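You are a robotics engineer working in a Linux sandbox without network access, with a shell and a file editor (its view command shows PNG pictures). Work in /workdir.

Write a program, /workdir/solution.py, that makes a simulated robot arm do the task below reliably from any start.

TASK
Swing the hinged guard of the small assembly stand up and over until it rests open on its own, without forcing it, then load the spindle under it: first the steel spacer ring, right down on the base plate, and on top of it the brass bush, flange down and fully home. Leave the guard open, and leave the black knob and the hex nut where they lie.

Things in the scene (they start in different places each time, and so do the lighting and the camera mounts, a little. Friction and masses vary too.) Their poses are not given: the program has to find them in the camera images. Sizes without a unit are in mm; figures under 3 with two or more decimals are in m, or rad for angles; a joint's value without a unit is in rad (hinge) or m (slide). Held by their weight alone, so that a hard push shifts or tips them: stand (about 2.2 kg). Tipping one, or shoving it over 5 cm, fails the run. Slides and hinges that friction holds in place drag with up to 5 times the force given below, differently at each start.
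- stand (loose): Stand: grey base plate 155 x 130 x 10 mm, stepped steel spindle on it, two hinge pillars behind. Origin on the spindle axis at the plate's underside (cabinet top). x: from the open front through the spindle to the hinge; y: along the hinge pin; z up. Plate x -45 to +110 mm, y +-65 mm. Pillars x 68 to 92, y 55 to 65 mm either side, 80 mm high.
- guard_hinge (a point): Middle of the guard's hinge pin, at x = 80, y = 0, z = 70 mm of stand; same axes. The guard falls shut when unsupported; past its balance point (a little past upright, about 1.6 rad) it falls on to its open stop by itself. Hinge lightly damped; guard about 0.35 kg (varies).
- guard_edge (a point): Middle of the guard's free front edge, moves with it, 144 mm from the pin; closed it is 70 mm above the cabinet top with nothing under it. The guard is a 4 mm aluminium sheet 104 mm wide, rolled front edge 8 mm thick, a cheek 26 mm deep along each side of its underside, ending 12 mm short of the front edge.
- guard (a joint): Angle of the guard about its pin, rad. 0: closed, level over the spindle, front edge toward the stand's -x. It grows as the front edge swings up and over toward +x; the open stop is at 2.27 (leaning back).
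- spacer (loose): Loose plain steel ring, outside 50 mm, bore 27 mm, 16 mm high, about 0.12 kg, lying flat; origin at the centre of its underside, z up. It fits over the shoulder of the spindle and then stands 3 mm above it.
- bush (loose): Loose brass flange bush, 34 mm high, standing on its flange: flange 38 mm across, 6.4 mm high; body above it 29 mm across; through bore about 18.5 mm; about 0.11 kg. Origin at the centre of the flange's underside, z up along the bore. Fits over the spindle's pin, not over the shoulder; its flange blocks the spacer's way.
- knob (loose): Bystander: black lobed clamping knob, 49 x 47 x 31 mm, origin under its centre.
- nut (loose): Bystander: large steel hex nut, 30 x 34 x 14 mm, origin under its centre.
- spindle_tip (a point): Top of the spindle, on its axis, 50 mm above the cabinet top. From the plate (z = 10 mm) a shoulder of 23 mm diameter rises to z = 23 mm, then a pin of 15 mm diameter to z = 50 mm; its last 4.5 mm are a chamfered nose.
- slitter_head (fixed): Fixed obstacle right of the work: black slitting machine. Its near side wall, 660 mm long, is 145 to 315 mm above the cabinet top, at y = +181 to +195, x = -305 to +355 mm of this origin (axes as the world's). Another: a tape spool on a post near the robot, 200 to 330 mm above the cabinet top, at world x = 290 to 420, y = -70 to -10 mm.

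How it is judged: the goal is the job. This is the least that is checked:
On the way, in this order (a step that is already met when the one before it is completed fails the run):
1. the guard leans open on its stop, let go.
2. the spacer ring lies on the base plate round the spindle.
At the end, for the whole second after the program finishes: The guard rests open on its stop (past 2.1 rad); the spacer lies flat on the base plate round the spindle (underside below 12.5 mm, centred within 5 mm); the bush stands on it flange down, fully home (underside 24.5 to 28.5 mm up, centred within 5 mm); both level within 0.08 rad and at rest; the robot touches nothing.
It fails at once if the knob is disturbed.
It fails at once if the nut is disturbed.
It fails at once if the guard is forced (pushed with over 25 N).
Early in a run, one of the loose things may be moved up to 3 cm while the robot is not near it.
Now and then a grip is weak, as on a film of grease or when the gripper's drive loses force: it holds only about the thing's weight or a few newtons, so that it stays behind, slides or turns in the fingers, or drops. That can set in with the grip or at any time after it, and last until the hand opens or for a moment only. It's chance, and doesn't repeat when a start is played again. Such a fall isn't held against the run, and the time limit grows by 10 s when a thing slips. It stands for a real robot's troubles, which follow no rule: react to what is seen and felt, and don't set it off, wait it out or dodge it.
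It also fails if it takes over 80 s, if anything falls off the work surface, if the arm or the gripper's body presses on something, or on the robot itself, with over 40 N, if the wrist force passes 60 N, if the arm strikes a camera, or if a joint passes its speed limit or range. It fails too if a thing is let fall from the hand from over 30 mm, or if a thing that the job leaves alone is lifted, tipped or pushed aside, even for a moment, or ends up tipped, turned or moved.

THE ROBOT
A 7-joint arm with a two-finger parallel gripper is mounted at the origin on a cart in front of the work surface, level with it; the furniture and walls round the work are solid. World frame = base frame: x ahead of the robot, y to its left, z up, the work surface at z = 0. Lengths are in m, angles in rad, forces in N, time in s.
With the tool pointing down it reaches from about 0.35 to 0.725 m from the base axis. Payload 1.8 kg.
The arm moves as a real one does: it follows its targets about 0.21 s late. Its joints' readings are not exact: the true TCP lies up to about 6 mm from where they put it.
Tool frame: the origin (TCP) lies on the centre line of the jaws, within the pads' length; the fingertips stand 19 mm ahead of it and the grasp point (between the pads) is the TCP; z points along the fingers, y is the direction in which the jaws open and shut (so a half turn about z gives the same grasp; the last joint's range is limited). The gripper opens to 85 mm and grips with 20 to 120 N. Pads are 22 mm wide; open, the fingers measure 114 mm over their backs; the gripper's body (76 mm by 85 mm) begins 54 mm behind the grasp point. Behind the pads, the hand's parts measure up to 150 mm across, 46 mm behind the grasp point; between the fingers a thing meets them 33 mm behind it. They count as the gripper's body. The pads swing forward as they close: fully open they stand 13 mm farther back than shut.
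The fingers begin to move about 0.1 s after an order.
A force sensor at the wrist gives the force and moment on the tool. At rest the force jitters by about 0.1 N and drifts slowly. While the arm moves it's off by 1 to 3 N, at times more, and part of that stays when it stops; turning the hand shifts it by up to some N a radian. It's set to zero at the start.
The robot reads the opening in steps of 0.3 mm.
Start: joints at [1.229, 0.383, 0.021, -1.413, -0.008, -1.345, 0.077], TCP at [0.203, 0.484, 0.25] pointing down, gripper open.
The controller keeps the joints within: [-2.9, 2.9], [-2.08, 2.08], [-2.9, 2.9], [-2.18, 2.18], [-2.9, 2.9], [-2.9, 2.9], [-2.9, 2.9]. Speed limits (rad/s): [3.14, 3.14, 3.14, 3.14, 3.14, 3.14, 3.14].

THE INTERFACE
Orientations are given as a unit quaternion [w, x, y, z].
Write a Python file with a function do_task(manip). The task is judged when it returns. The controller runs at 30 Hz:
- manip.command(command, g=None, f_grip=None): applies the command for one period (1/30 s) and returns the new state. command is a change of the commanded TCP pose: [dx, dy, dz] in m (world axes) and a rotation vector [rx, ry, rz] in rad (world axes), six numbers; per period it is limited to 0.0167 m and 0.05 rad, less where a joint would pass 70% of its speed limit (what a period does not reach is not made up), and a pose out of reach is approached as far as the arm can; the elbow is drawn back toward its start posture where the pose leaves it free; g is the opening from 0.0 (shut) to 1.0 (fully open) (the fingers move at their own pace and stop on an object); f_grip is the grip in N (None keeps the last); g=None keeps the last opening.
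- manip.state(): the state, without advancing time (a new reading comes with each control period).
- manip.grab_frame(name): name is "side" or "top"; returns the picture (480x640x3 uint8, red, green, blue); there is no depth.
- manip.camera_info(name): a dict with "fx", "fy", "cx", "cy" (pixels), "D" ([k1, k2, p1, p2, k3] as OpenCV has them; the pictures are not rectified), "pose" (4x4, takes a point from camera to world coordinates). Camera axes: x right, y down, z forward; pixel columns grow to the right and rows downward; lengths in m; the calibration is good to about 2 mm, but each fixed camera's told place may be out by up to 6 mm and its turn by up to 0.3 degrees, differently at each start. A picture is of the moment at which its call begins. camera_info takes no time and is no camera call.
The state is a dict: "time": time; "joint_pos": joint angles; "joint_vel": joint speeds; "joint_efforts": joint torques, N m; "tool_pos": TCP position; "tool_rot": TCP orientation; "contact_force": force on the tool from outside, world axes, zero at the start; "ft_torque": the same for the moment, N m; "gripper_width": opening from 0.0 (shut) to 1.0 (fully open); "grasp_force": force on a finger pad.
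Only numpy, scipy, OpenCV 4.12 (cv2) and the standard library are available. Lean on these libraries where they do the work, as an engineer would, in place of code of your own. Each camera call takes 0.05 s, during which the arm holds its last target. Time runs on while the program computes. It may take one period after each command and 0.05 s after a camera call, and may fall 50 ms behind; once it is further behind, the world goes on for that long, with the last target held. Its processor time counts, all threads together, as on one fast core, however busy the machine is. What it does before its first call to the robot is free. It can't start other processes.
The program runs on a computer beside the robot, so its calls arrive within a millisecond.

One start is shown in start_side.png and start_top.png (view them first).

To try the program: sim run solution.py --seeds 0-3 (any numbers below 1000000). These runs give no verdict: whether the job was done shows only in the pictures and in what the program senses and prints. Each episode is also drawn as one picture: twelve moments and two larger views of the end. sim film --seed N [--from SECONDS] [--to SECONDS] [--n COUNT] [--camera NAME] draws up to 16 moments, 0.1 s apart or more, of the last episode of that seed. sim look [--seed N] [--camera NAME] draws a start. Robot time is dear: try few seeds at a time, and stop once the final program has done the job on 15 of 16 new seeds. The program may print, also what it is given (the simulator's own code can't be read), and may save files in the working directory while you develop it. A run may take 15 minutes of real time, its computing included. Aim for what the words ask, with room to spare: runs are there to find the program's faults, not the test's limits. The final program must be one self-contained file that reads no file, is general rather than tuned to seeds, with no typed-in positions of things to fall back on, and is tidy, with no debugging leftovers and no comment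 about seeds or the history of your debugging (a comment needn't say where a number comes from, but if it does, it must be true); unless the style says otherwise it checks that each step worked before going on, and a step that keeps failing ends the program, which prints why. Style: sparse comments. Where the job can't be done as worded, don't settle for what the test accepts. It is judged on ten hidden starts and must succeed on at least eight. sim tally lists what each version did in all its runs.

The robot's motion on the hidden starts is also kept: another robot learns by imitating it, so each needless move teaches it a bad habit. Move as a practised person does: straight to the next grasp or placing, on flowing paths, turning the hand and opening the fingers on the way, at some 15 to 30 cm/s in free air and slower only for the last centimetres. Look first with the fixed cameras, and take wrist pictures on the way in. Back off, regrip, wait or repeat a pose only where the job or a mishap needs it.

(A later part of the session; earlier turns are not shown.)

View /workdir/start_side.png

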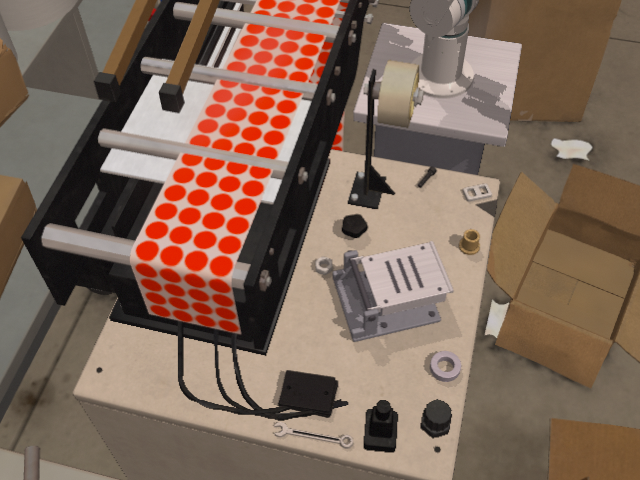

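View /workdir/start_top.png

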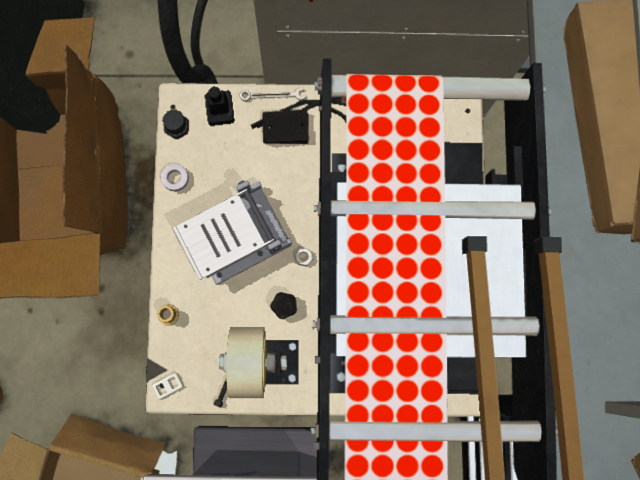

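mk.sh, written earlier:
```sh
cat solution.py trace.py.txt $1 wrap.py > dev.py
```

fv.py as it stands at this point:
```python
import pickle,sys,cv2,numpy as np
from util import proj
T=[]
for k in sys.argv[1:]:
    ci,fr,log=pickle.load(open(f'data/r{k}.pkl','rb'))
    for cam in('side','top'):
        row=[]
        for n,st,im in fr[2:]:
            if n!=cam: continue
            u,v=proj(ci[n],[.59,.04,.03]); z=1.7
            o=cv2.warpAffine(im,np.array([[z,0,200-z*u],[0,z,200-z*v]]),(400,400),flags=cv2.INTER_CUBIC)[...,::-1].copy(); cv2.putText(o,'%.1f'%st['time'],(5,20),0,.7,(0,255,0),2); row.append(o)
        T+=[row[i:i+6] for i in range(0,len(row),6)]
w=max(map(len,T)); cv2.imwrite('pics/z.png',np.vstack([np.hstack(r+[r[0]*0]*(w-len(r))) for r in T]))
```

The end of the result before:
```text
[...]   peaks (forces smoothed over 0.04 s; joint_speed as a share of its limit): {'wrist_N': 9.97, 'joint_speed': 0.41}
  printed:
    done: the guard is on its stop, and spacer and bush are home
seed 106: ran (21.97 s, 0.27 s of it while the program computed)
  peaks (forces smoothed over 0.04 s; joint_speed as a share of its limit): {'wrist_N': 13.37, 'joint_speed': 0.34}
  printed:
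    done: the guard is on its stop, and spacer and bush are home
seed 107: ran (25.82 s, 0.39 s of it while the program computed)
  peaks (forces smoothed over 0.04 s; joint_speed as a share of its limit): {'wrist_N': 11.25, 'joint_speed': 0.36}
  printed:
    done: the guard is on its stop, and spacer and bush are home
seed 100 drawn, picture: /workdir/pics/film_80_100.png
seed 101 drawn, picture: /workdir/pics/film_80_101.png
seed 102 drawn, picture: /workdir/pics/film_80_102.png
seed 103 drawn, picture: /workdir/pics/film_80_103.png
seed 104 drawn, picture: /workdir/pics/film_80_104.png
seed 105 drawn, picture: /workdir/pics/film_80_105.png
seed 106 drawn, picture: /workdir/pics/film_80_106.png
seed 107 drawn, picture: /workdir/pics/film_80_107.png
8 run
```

```bash
cd /workdir; sim run solution.py --seeds 108-115 | grep -v drawn; sim tally | tail -4; python3 - <<'E'
import cv2,glob,numpy as np
T=[]
for s in range(100,116):
    im=cv2.imread(glob.glob(f'pics/film_*_{s}.png')[0]); b=im[675:]
    t=np.hstack([cv2.resize(b[80:290,160:350],None,fx=1.5,fy=1.5,interpolation=cv2.INTER_CUBIC),cv2.resize(b[170:380,840:1050],None,fx=1.5,fy=1.5,interpolation=cv2.INTER_CUBIC)])
    cv2.putText(t,str(s),(5,22),0,.8,(0,255,0),2); T.append(t)
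cv2.imwrite('pics/z.png',np.vstack([np.hstack(T[i:i+4]) for i in range(0,16,4)]))
E
```

View /workdir/pics/z.png

```text
seed 108: ran (24.02 s, 0.36 s of it while the program computed)
  peaks (forces smoothed over 0.04 s; joint_speed as a share of its limit): {'wrist_N': 11.98, 'joint_speed': 0.35}
  printed:
    done: the guard is on its stop, and spacer and bush are home
seed 109: ran (24.0 s, 0.33 s of it while the program computed)
  peaks (forces smoothed over 0.04 s; joint_speed as a share of its limit): {'wrist_N': 13.44, 'joint_speed': 0.33}
  printed:
    done: the guard is on its stop, and spacer and bush are home
seed 110: ran (25.17 s, 0.28 s of it while the program computed)
  peaks (forces smoothed over 0.04 s; joint_speed as a share of its limit): {'wrist_N': 13.43, 'joint_speed': 0.4}
  printed:
    done: the guard is on its stop, and spacer and bush are home
seed 111: ran (23.32 s, 0.35 s of it while the program computed)
  peaks (forces smoothed over 0.04 s; joint_speed as a share of its limit): {'wrist_N': 12.86, 'joint_speed': 0.37}
  printed:
    done: the guard is on its stop, and spacer and bush are home
seed 112: ran (68.08 s, 2.27 s of it while the program computed)
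  peaks (forces smoothed over 0.04 s; joint_speed as a share of its limit): {'wrist_N': 23.9, 'joint_speed': 0.41}
  printed:
    the spacer slipped out of the fingers
    stopped: the bush does not get home on the spindle
seed 113: ran (24.14 s, 0.38 s of it while the program computed)
  peaks (forces smoothed over 0.04 s; joint_speed as a share of its limit): {'wrist_N': 9.98, 'joint_speed': 0.34}
  printed:
    done: the guard is on its stop, and spacer and bush are home
seed 114: ran (28.22 s, 0.36 s of it while the program computed)
  peaks (forces smoothed over 0.04 s; joint_speed as a share of its limit): {'wrist_N': 13.75, 'joint_speed': 0.58}
  printed:
    the spacer slipped out of the fingers
    done: the guard is on its stop, and spacer and bush are home
seed 115: ran (25.04 s, 0.34 s of it while the program computed)
  peaks (forces smoothed over 0.04 s; joint_speed as a share of its limit): {'wrist_N': 11.19, 'joint_speed': 0.37}
  printed:
    done: the guard is on its stop, and spacer and bush are home
8 run
version 18, dev.py: 1 runs, on seeds 9; peak wrist force 41 N, highest fall 11 mm, largest shift of a thing to be left alone 0 mm
version 19, dev.py: 6 runs, on seeds 20-25; peak wrist force 14 N, highest fall 0 mm, largest shift of a thing to be left alone 0 mm
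version 20, dev.py: 1 runs, on seeds 21; peak wrist force 14 N, highest fall 0 mm, largest shift of a thing to be left alone 0 mm
version 21, solution.py as it stands: 16 runs, on seeds 100-115; peak wrist force 24 N, highest fall 2 mm, largest shift of a thing to be left alone 0 mm
```

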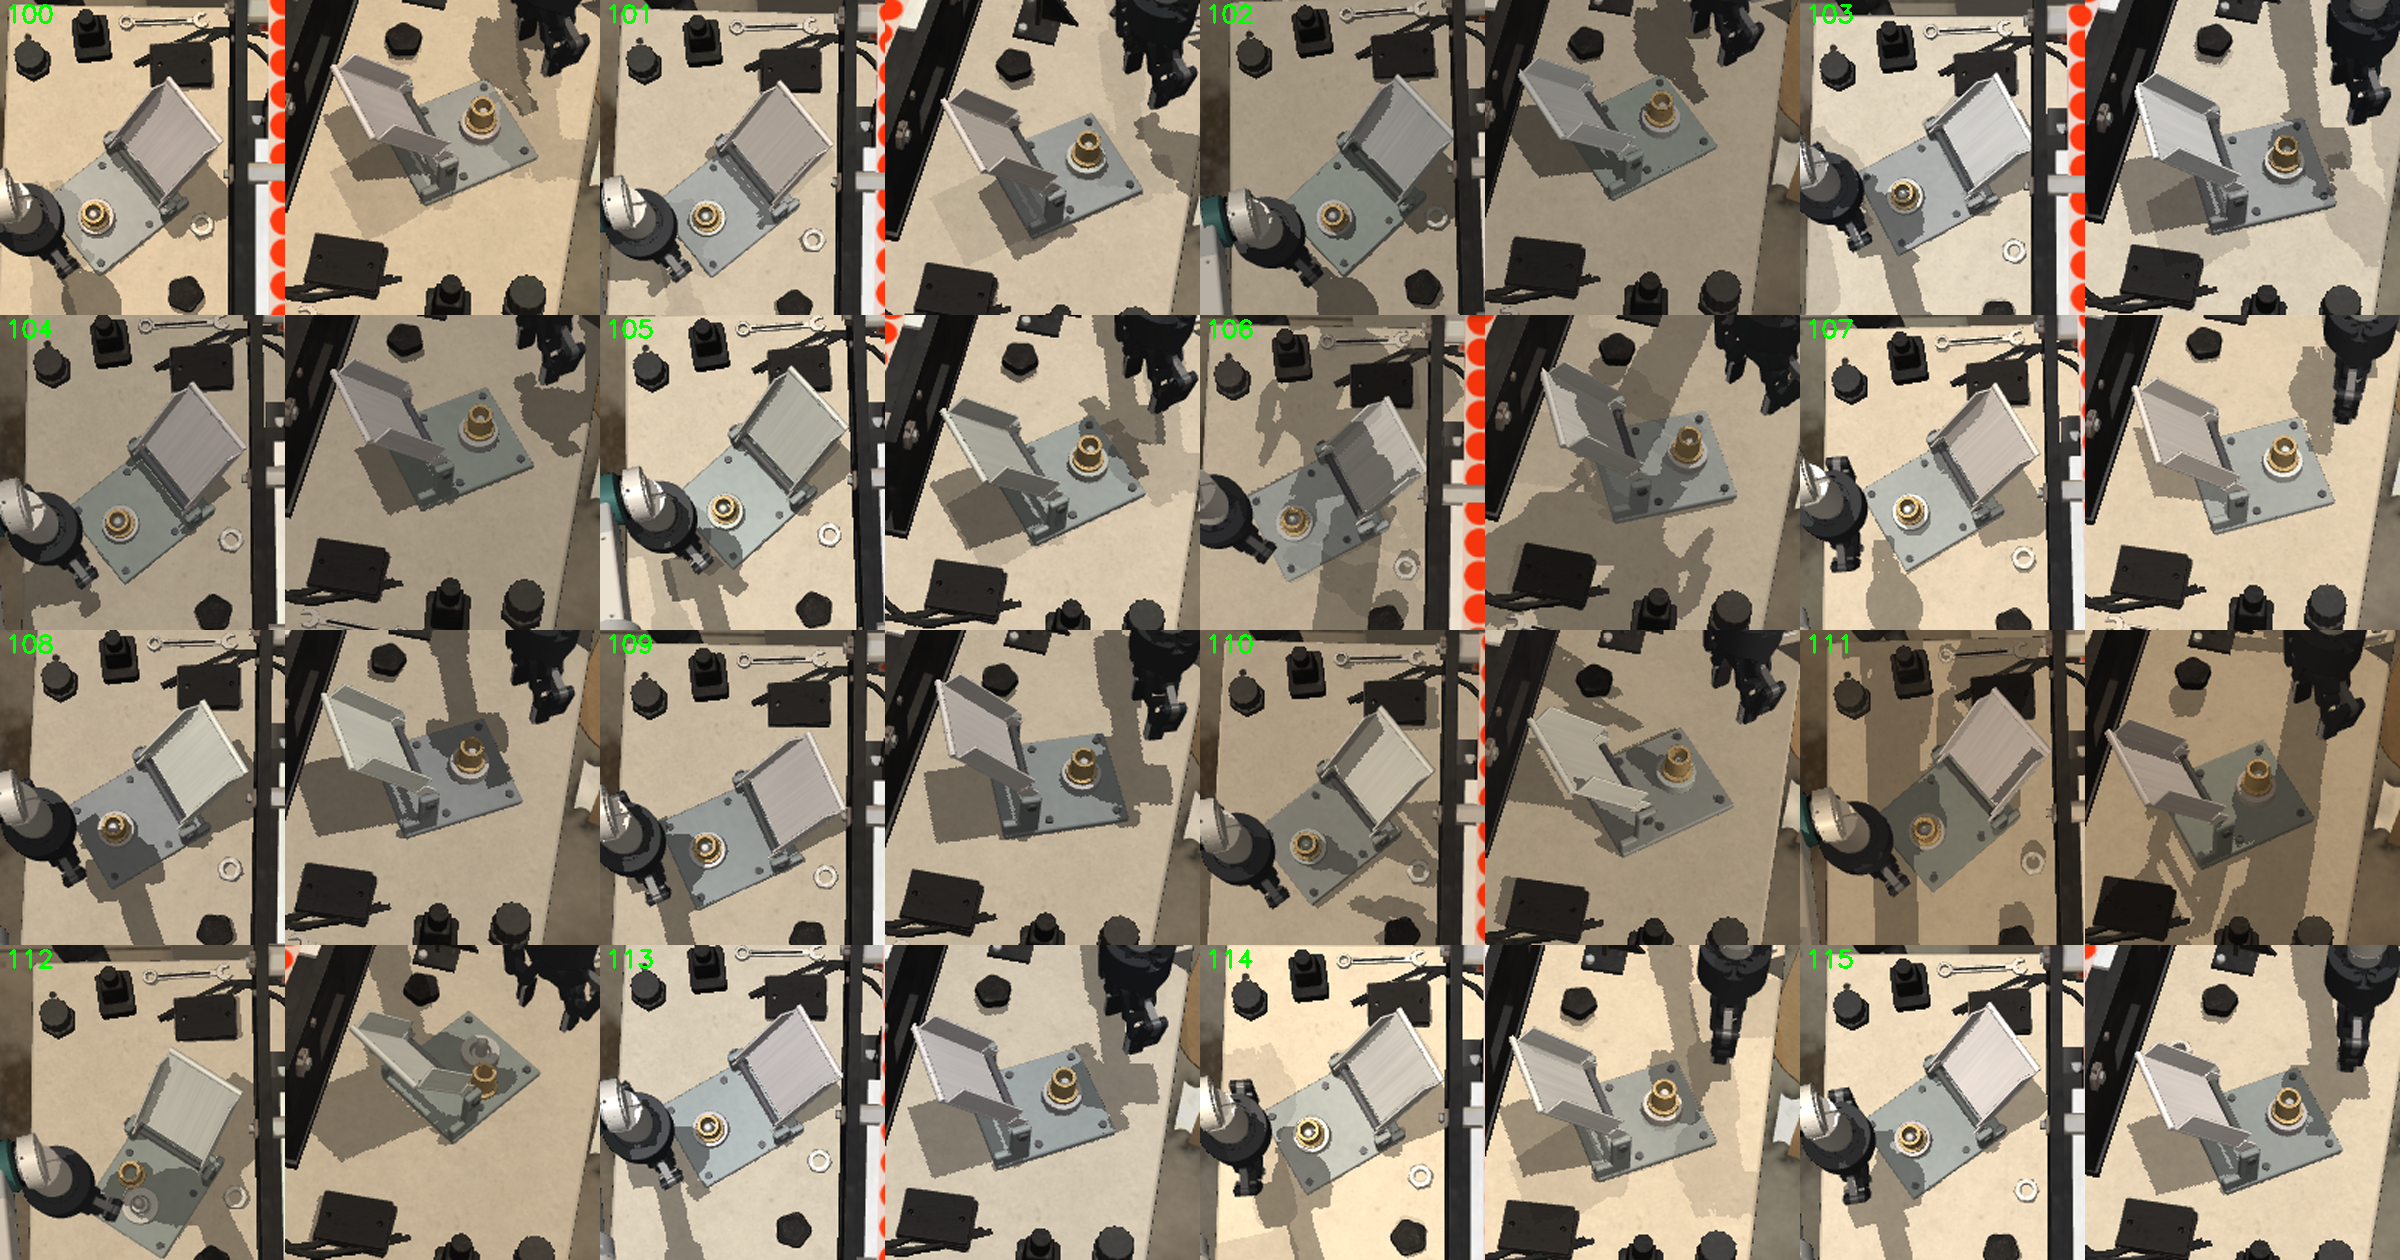

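```bash
cd /workdir; sim film --seed 112 --from 9 --to 31 --n 16 --camera side; sim film --seed 112 --from 9 --to 31 --n 16 --camera top
```

View /workdir/pics/part_8_112.png

View /workdir/pics/part_9_112.png

```text
picture: /workdir/pics/part_8_112.png
picture: /workdir/pics/part_9_112.png
```

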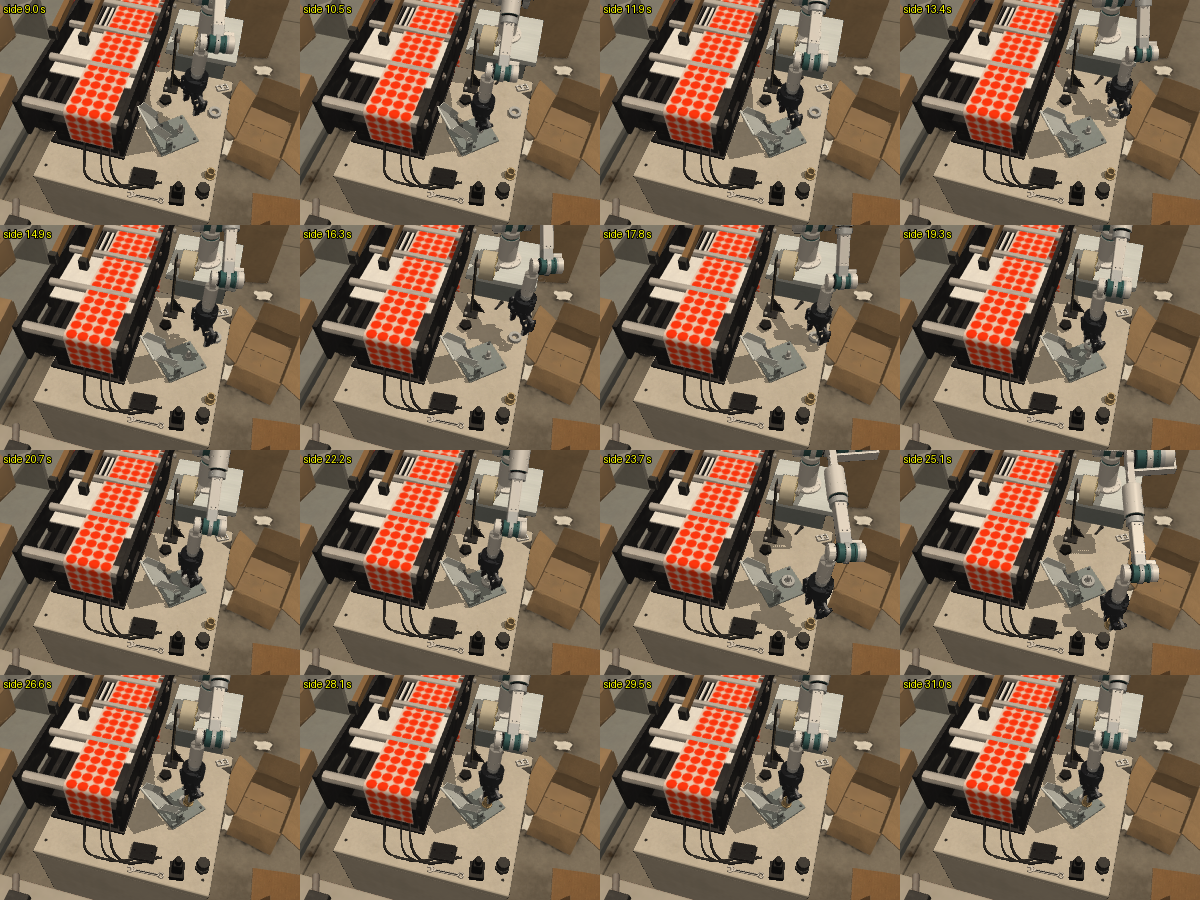

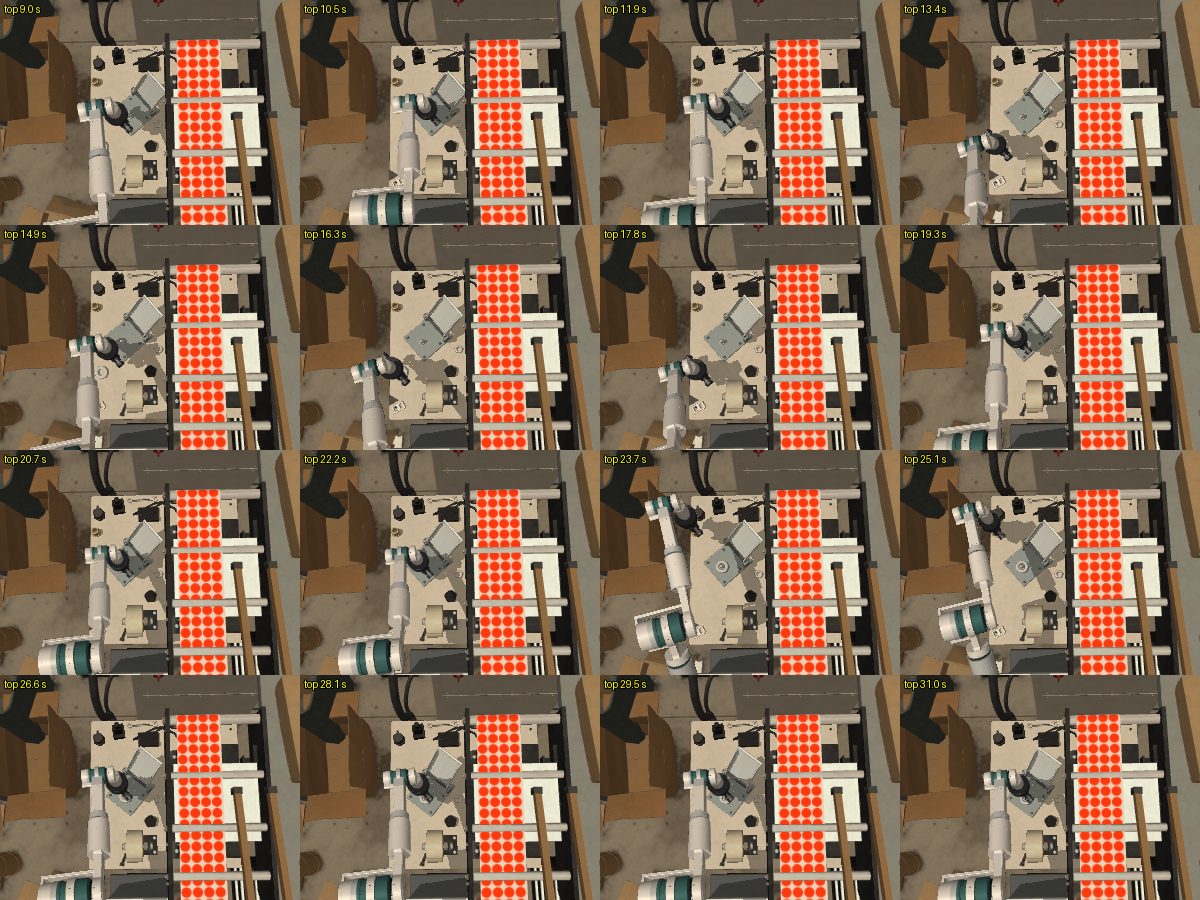

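```bash
cd /workdir; sim film --seed 112 --from 24.6 --to 27.6 --n 16 --camera side;  sim film --seed 112 --from 27.6 --to 45 --n 16 --camera side; sh mk.sh; sim run dev.py --seeds 112
```

```bash
cd /workdir; python3 - <<'E'
import cv2,numpy as np
T=[]
for f in('part_10_112','part_11_112'):
    im=cv2.imread(f'pics/{f}.png')
    T+=[cv2.resize(im[r*225+80:r*225+190,c*300+135:c*300+235],None,fx=2.5,fy=2.5,interpolation=cv2.INTER_CUBIC) for r in range(4) for c in range(4)]
cv2.imwrite('pics/z.png',np.vstack([np.hstack(T[i:i+8]) for i in range(0,32,8)]))
E
```

View /workdir/pics/z.png

```text
picture: /workdir/pics/part_10_112.png
picture: /workdir/pics/part_11_112.png
seed 112: ran (27.92 s, 0.32 s of it while the program computed)
  peaks (forces smoothed over 0.04 s; joint_speed as a share of its limit): {'wrist_N': 17.41, 'joint_speed': 0.41}
  printed:
      3.7 track_shut_stand [572.6  -5.7  -2.5] -0.87 0.87
      4.6 track_shut_stand [571.6  -4.5  -3. ] -0.87 0.87
      5.1 survey wall -145.5 room -24.5
      8.5 track_open_stand [571.9  -4.7  -3. ] -0.867 0.72
      8.5 guard_angle 2.1
      8.7 track_open_stand [571.9  -4.5  -3. ] -0.87 0.79
      8.8 guard_angle 2.1
      8.8 track_part spacer [448.3 108.7   5. ] [0. 0. 1.] 0.78
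      8.8 track_part bush [718.2 133.8  14. ] [0. 0. 1.] 0.85
     11.6 draw_stand_clear 26.5
     12.3 track_open_stand [569.2  24.4  -3. ] -0.87 0.74
     12.4 guard_angle 2.262
     12.4 track_part spacer [448.3 108.7   5. ] [0. 0. 1.] 0.85
     12.4 track_part bush [718.2 133.8  14. ] [0. 0. 1.] 0.85
     12.5 track_part spacer [448.3 108.7   5. ] [0. 0. 1.] 0.85
     13.9 pick [ -0.6  -0.  -12.4] turn -0.87 w 47.4
     16.4 lower_to_touch gap 6.9 at [569.5  24.6]
     17.4 lower_to_touch gap 6.9 at [571.   26.3]
     18.4 lower_to_touch gap 6.9 at [567.8  25.6]
     19.6 lower_to_touch gap 6.9 at [565.4  25.1]
     21.6 track_open_stand [563.2  22.9  -3. ] -0.83 0.85
     21.6 is_home spacer True [-1.5  1.8  1.2] 0.78
     21.6 track_part bush [718.2 133.8  14. ] [0. 0. 1.] 0.86
     23.0 pick [  0.3  -0.  -14.1] turn -0.83 w 26.6
     25.4 lower_to_touch gap 0.6 at [563.   23.4]
     26.6 track_open_stand [563.2  23.4  -3. ] -0.834 0.62
     26.6 is_home bush True [ 0. -1. -1.] 0.89
     26.6 guard_angle 2.262
    done: the guard is on its stop, and spacer and bush are home
    rec 3677050
seed 112 drawn, picture: /workdir/pics/film_89_112.png
1 run
```

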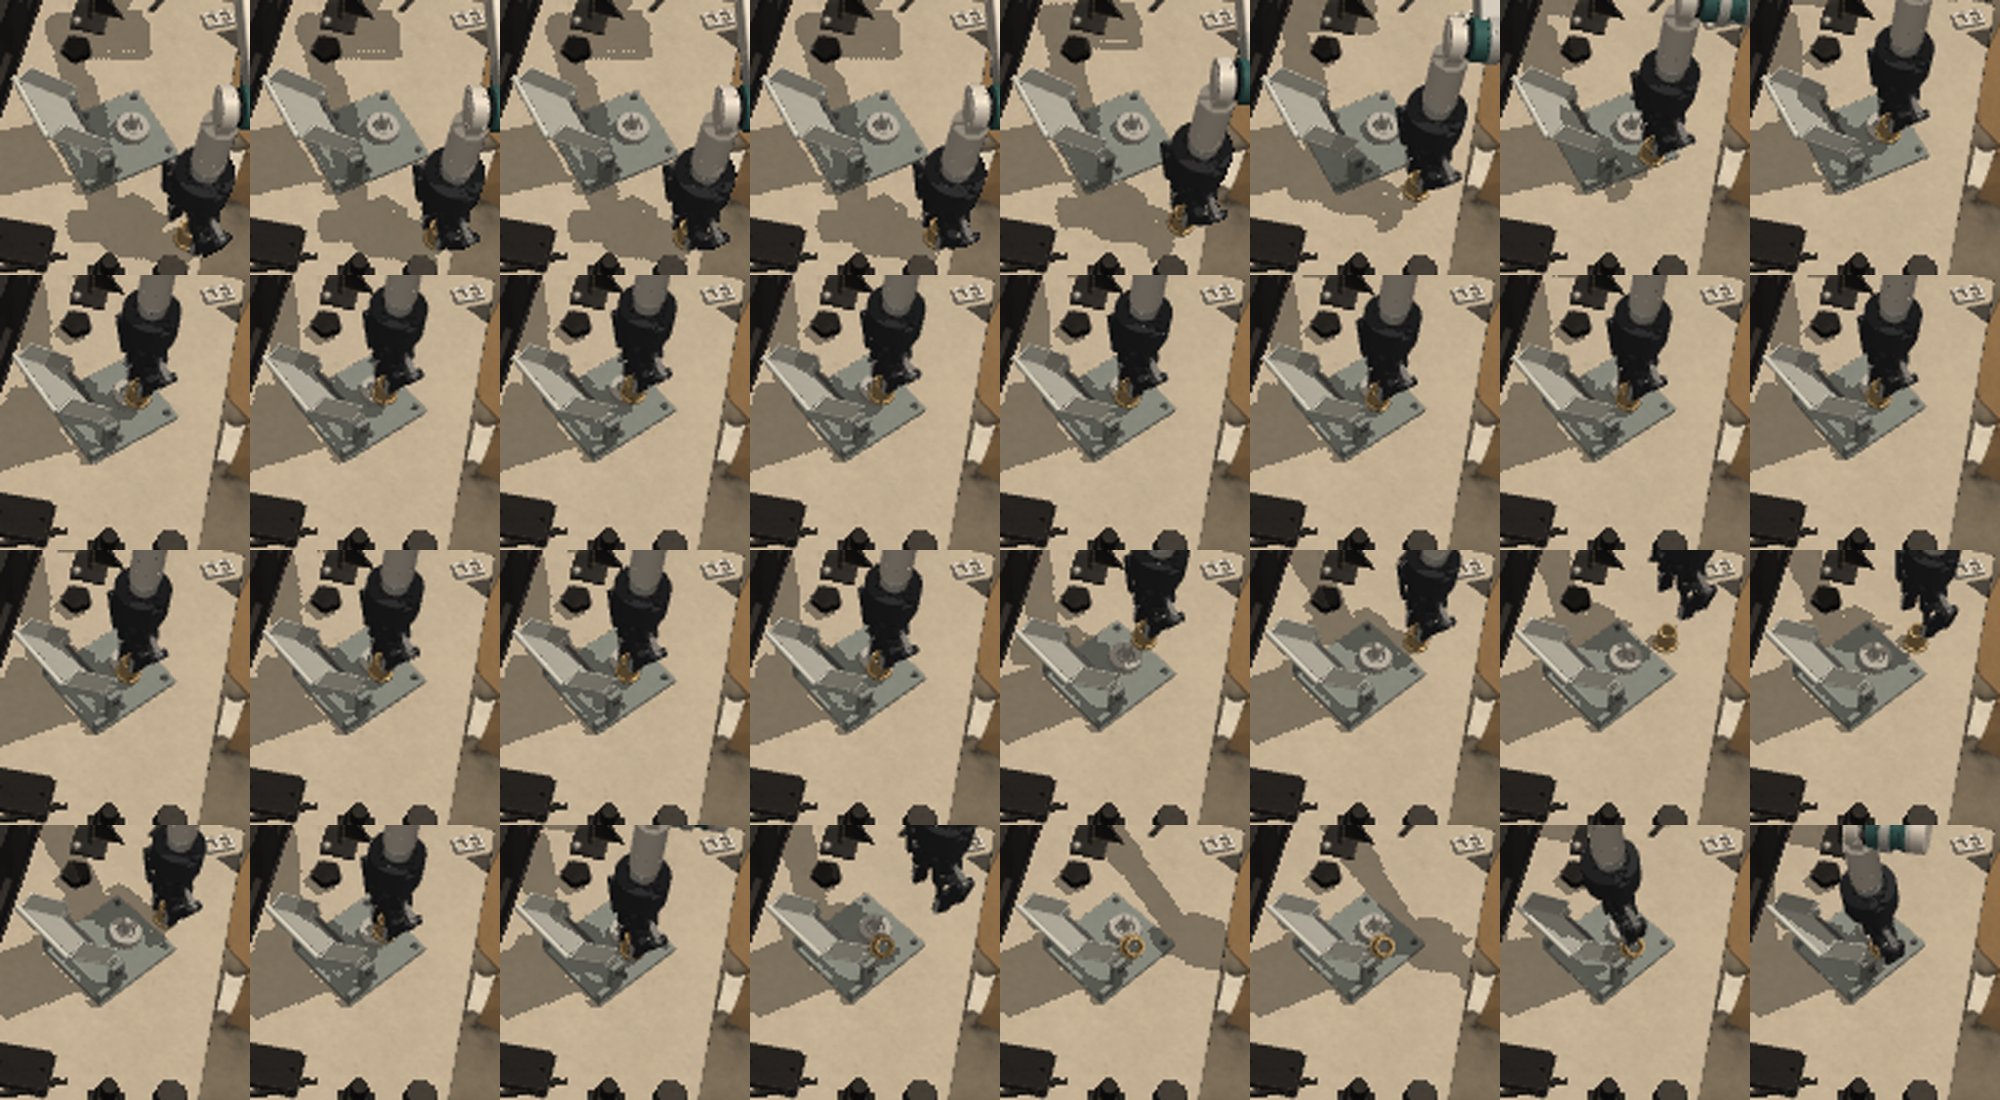

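```bash
cd /workdir; mkdir -p scratch; mv $(ls *.py *.txt *.tmpl *.sh | grep -vx solution.py) data scratch/; rm -rf __pycache__; ls; sim tally | tail -2
```

```text
pics
scratch
solution.py
start_side.png
start_top.png
version 20, dev.py: 2 runs, on seeds 21,112; peak wrist force 17 N, highest fall 1 mm, largest shift of a thing to be left alone 0 mm
version 21, solution.py as it stands: 16 runs, on seeds 100-115; peak wrist force 24 N, highest fall 2 mm, largest shift of a thing to be left alone 0 mm
```

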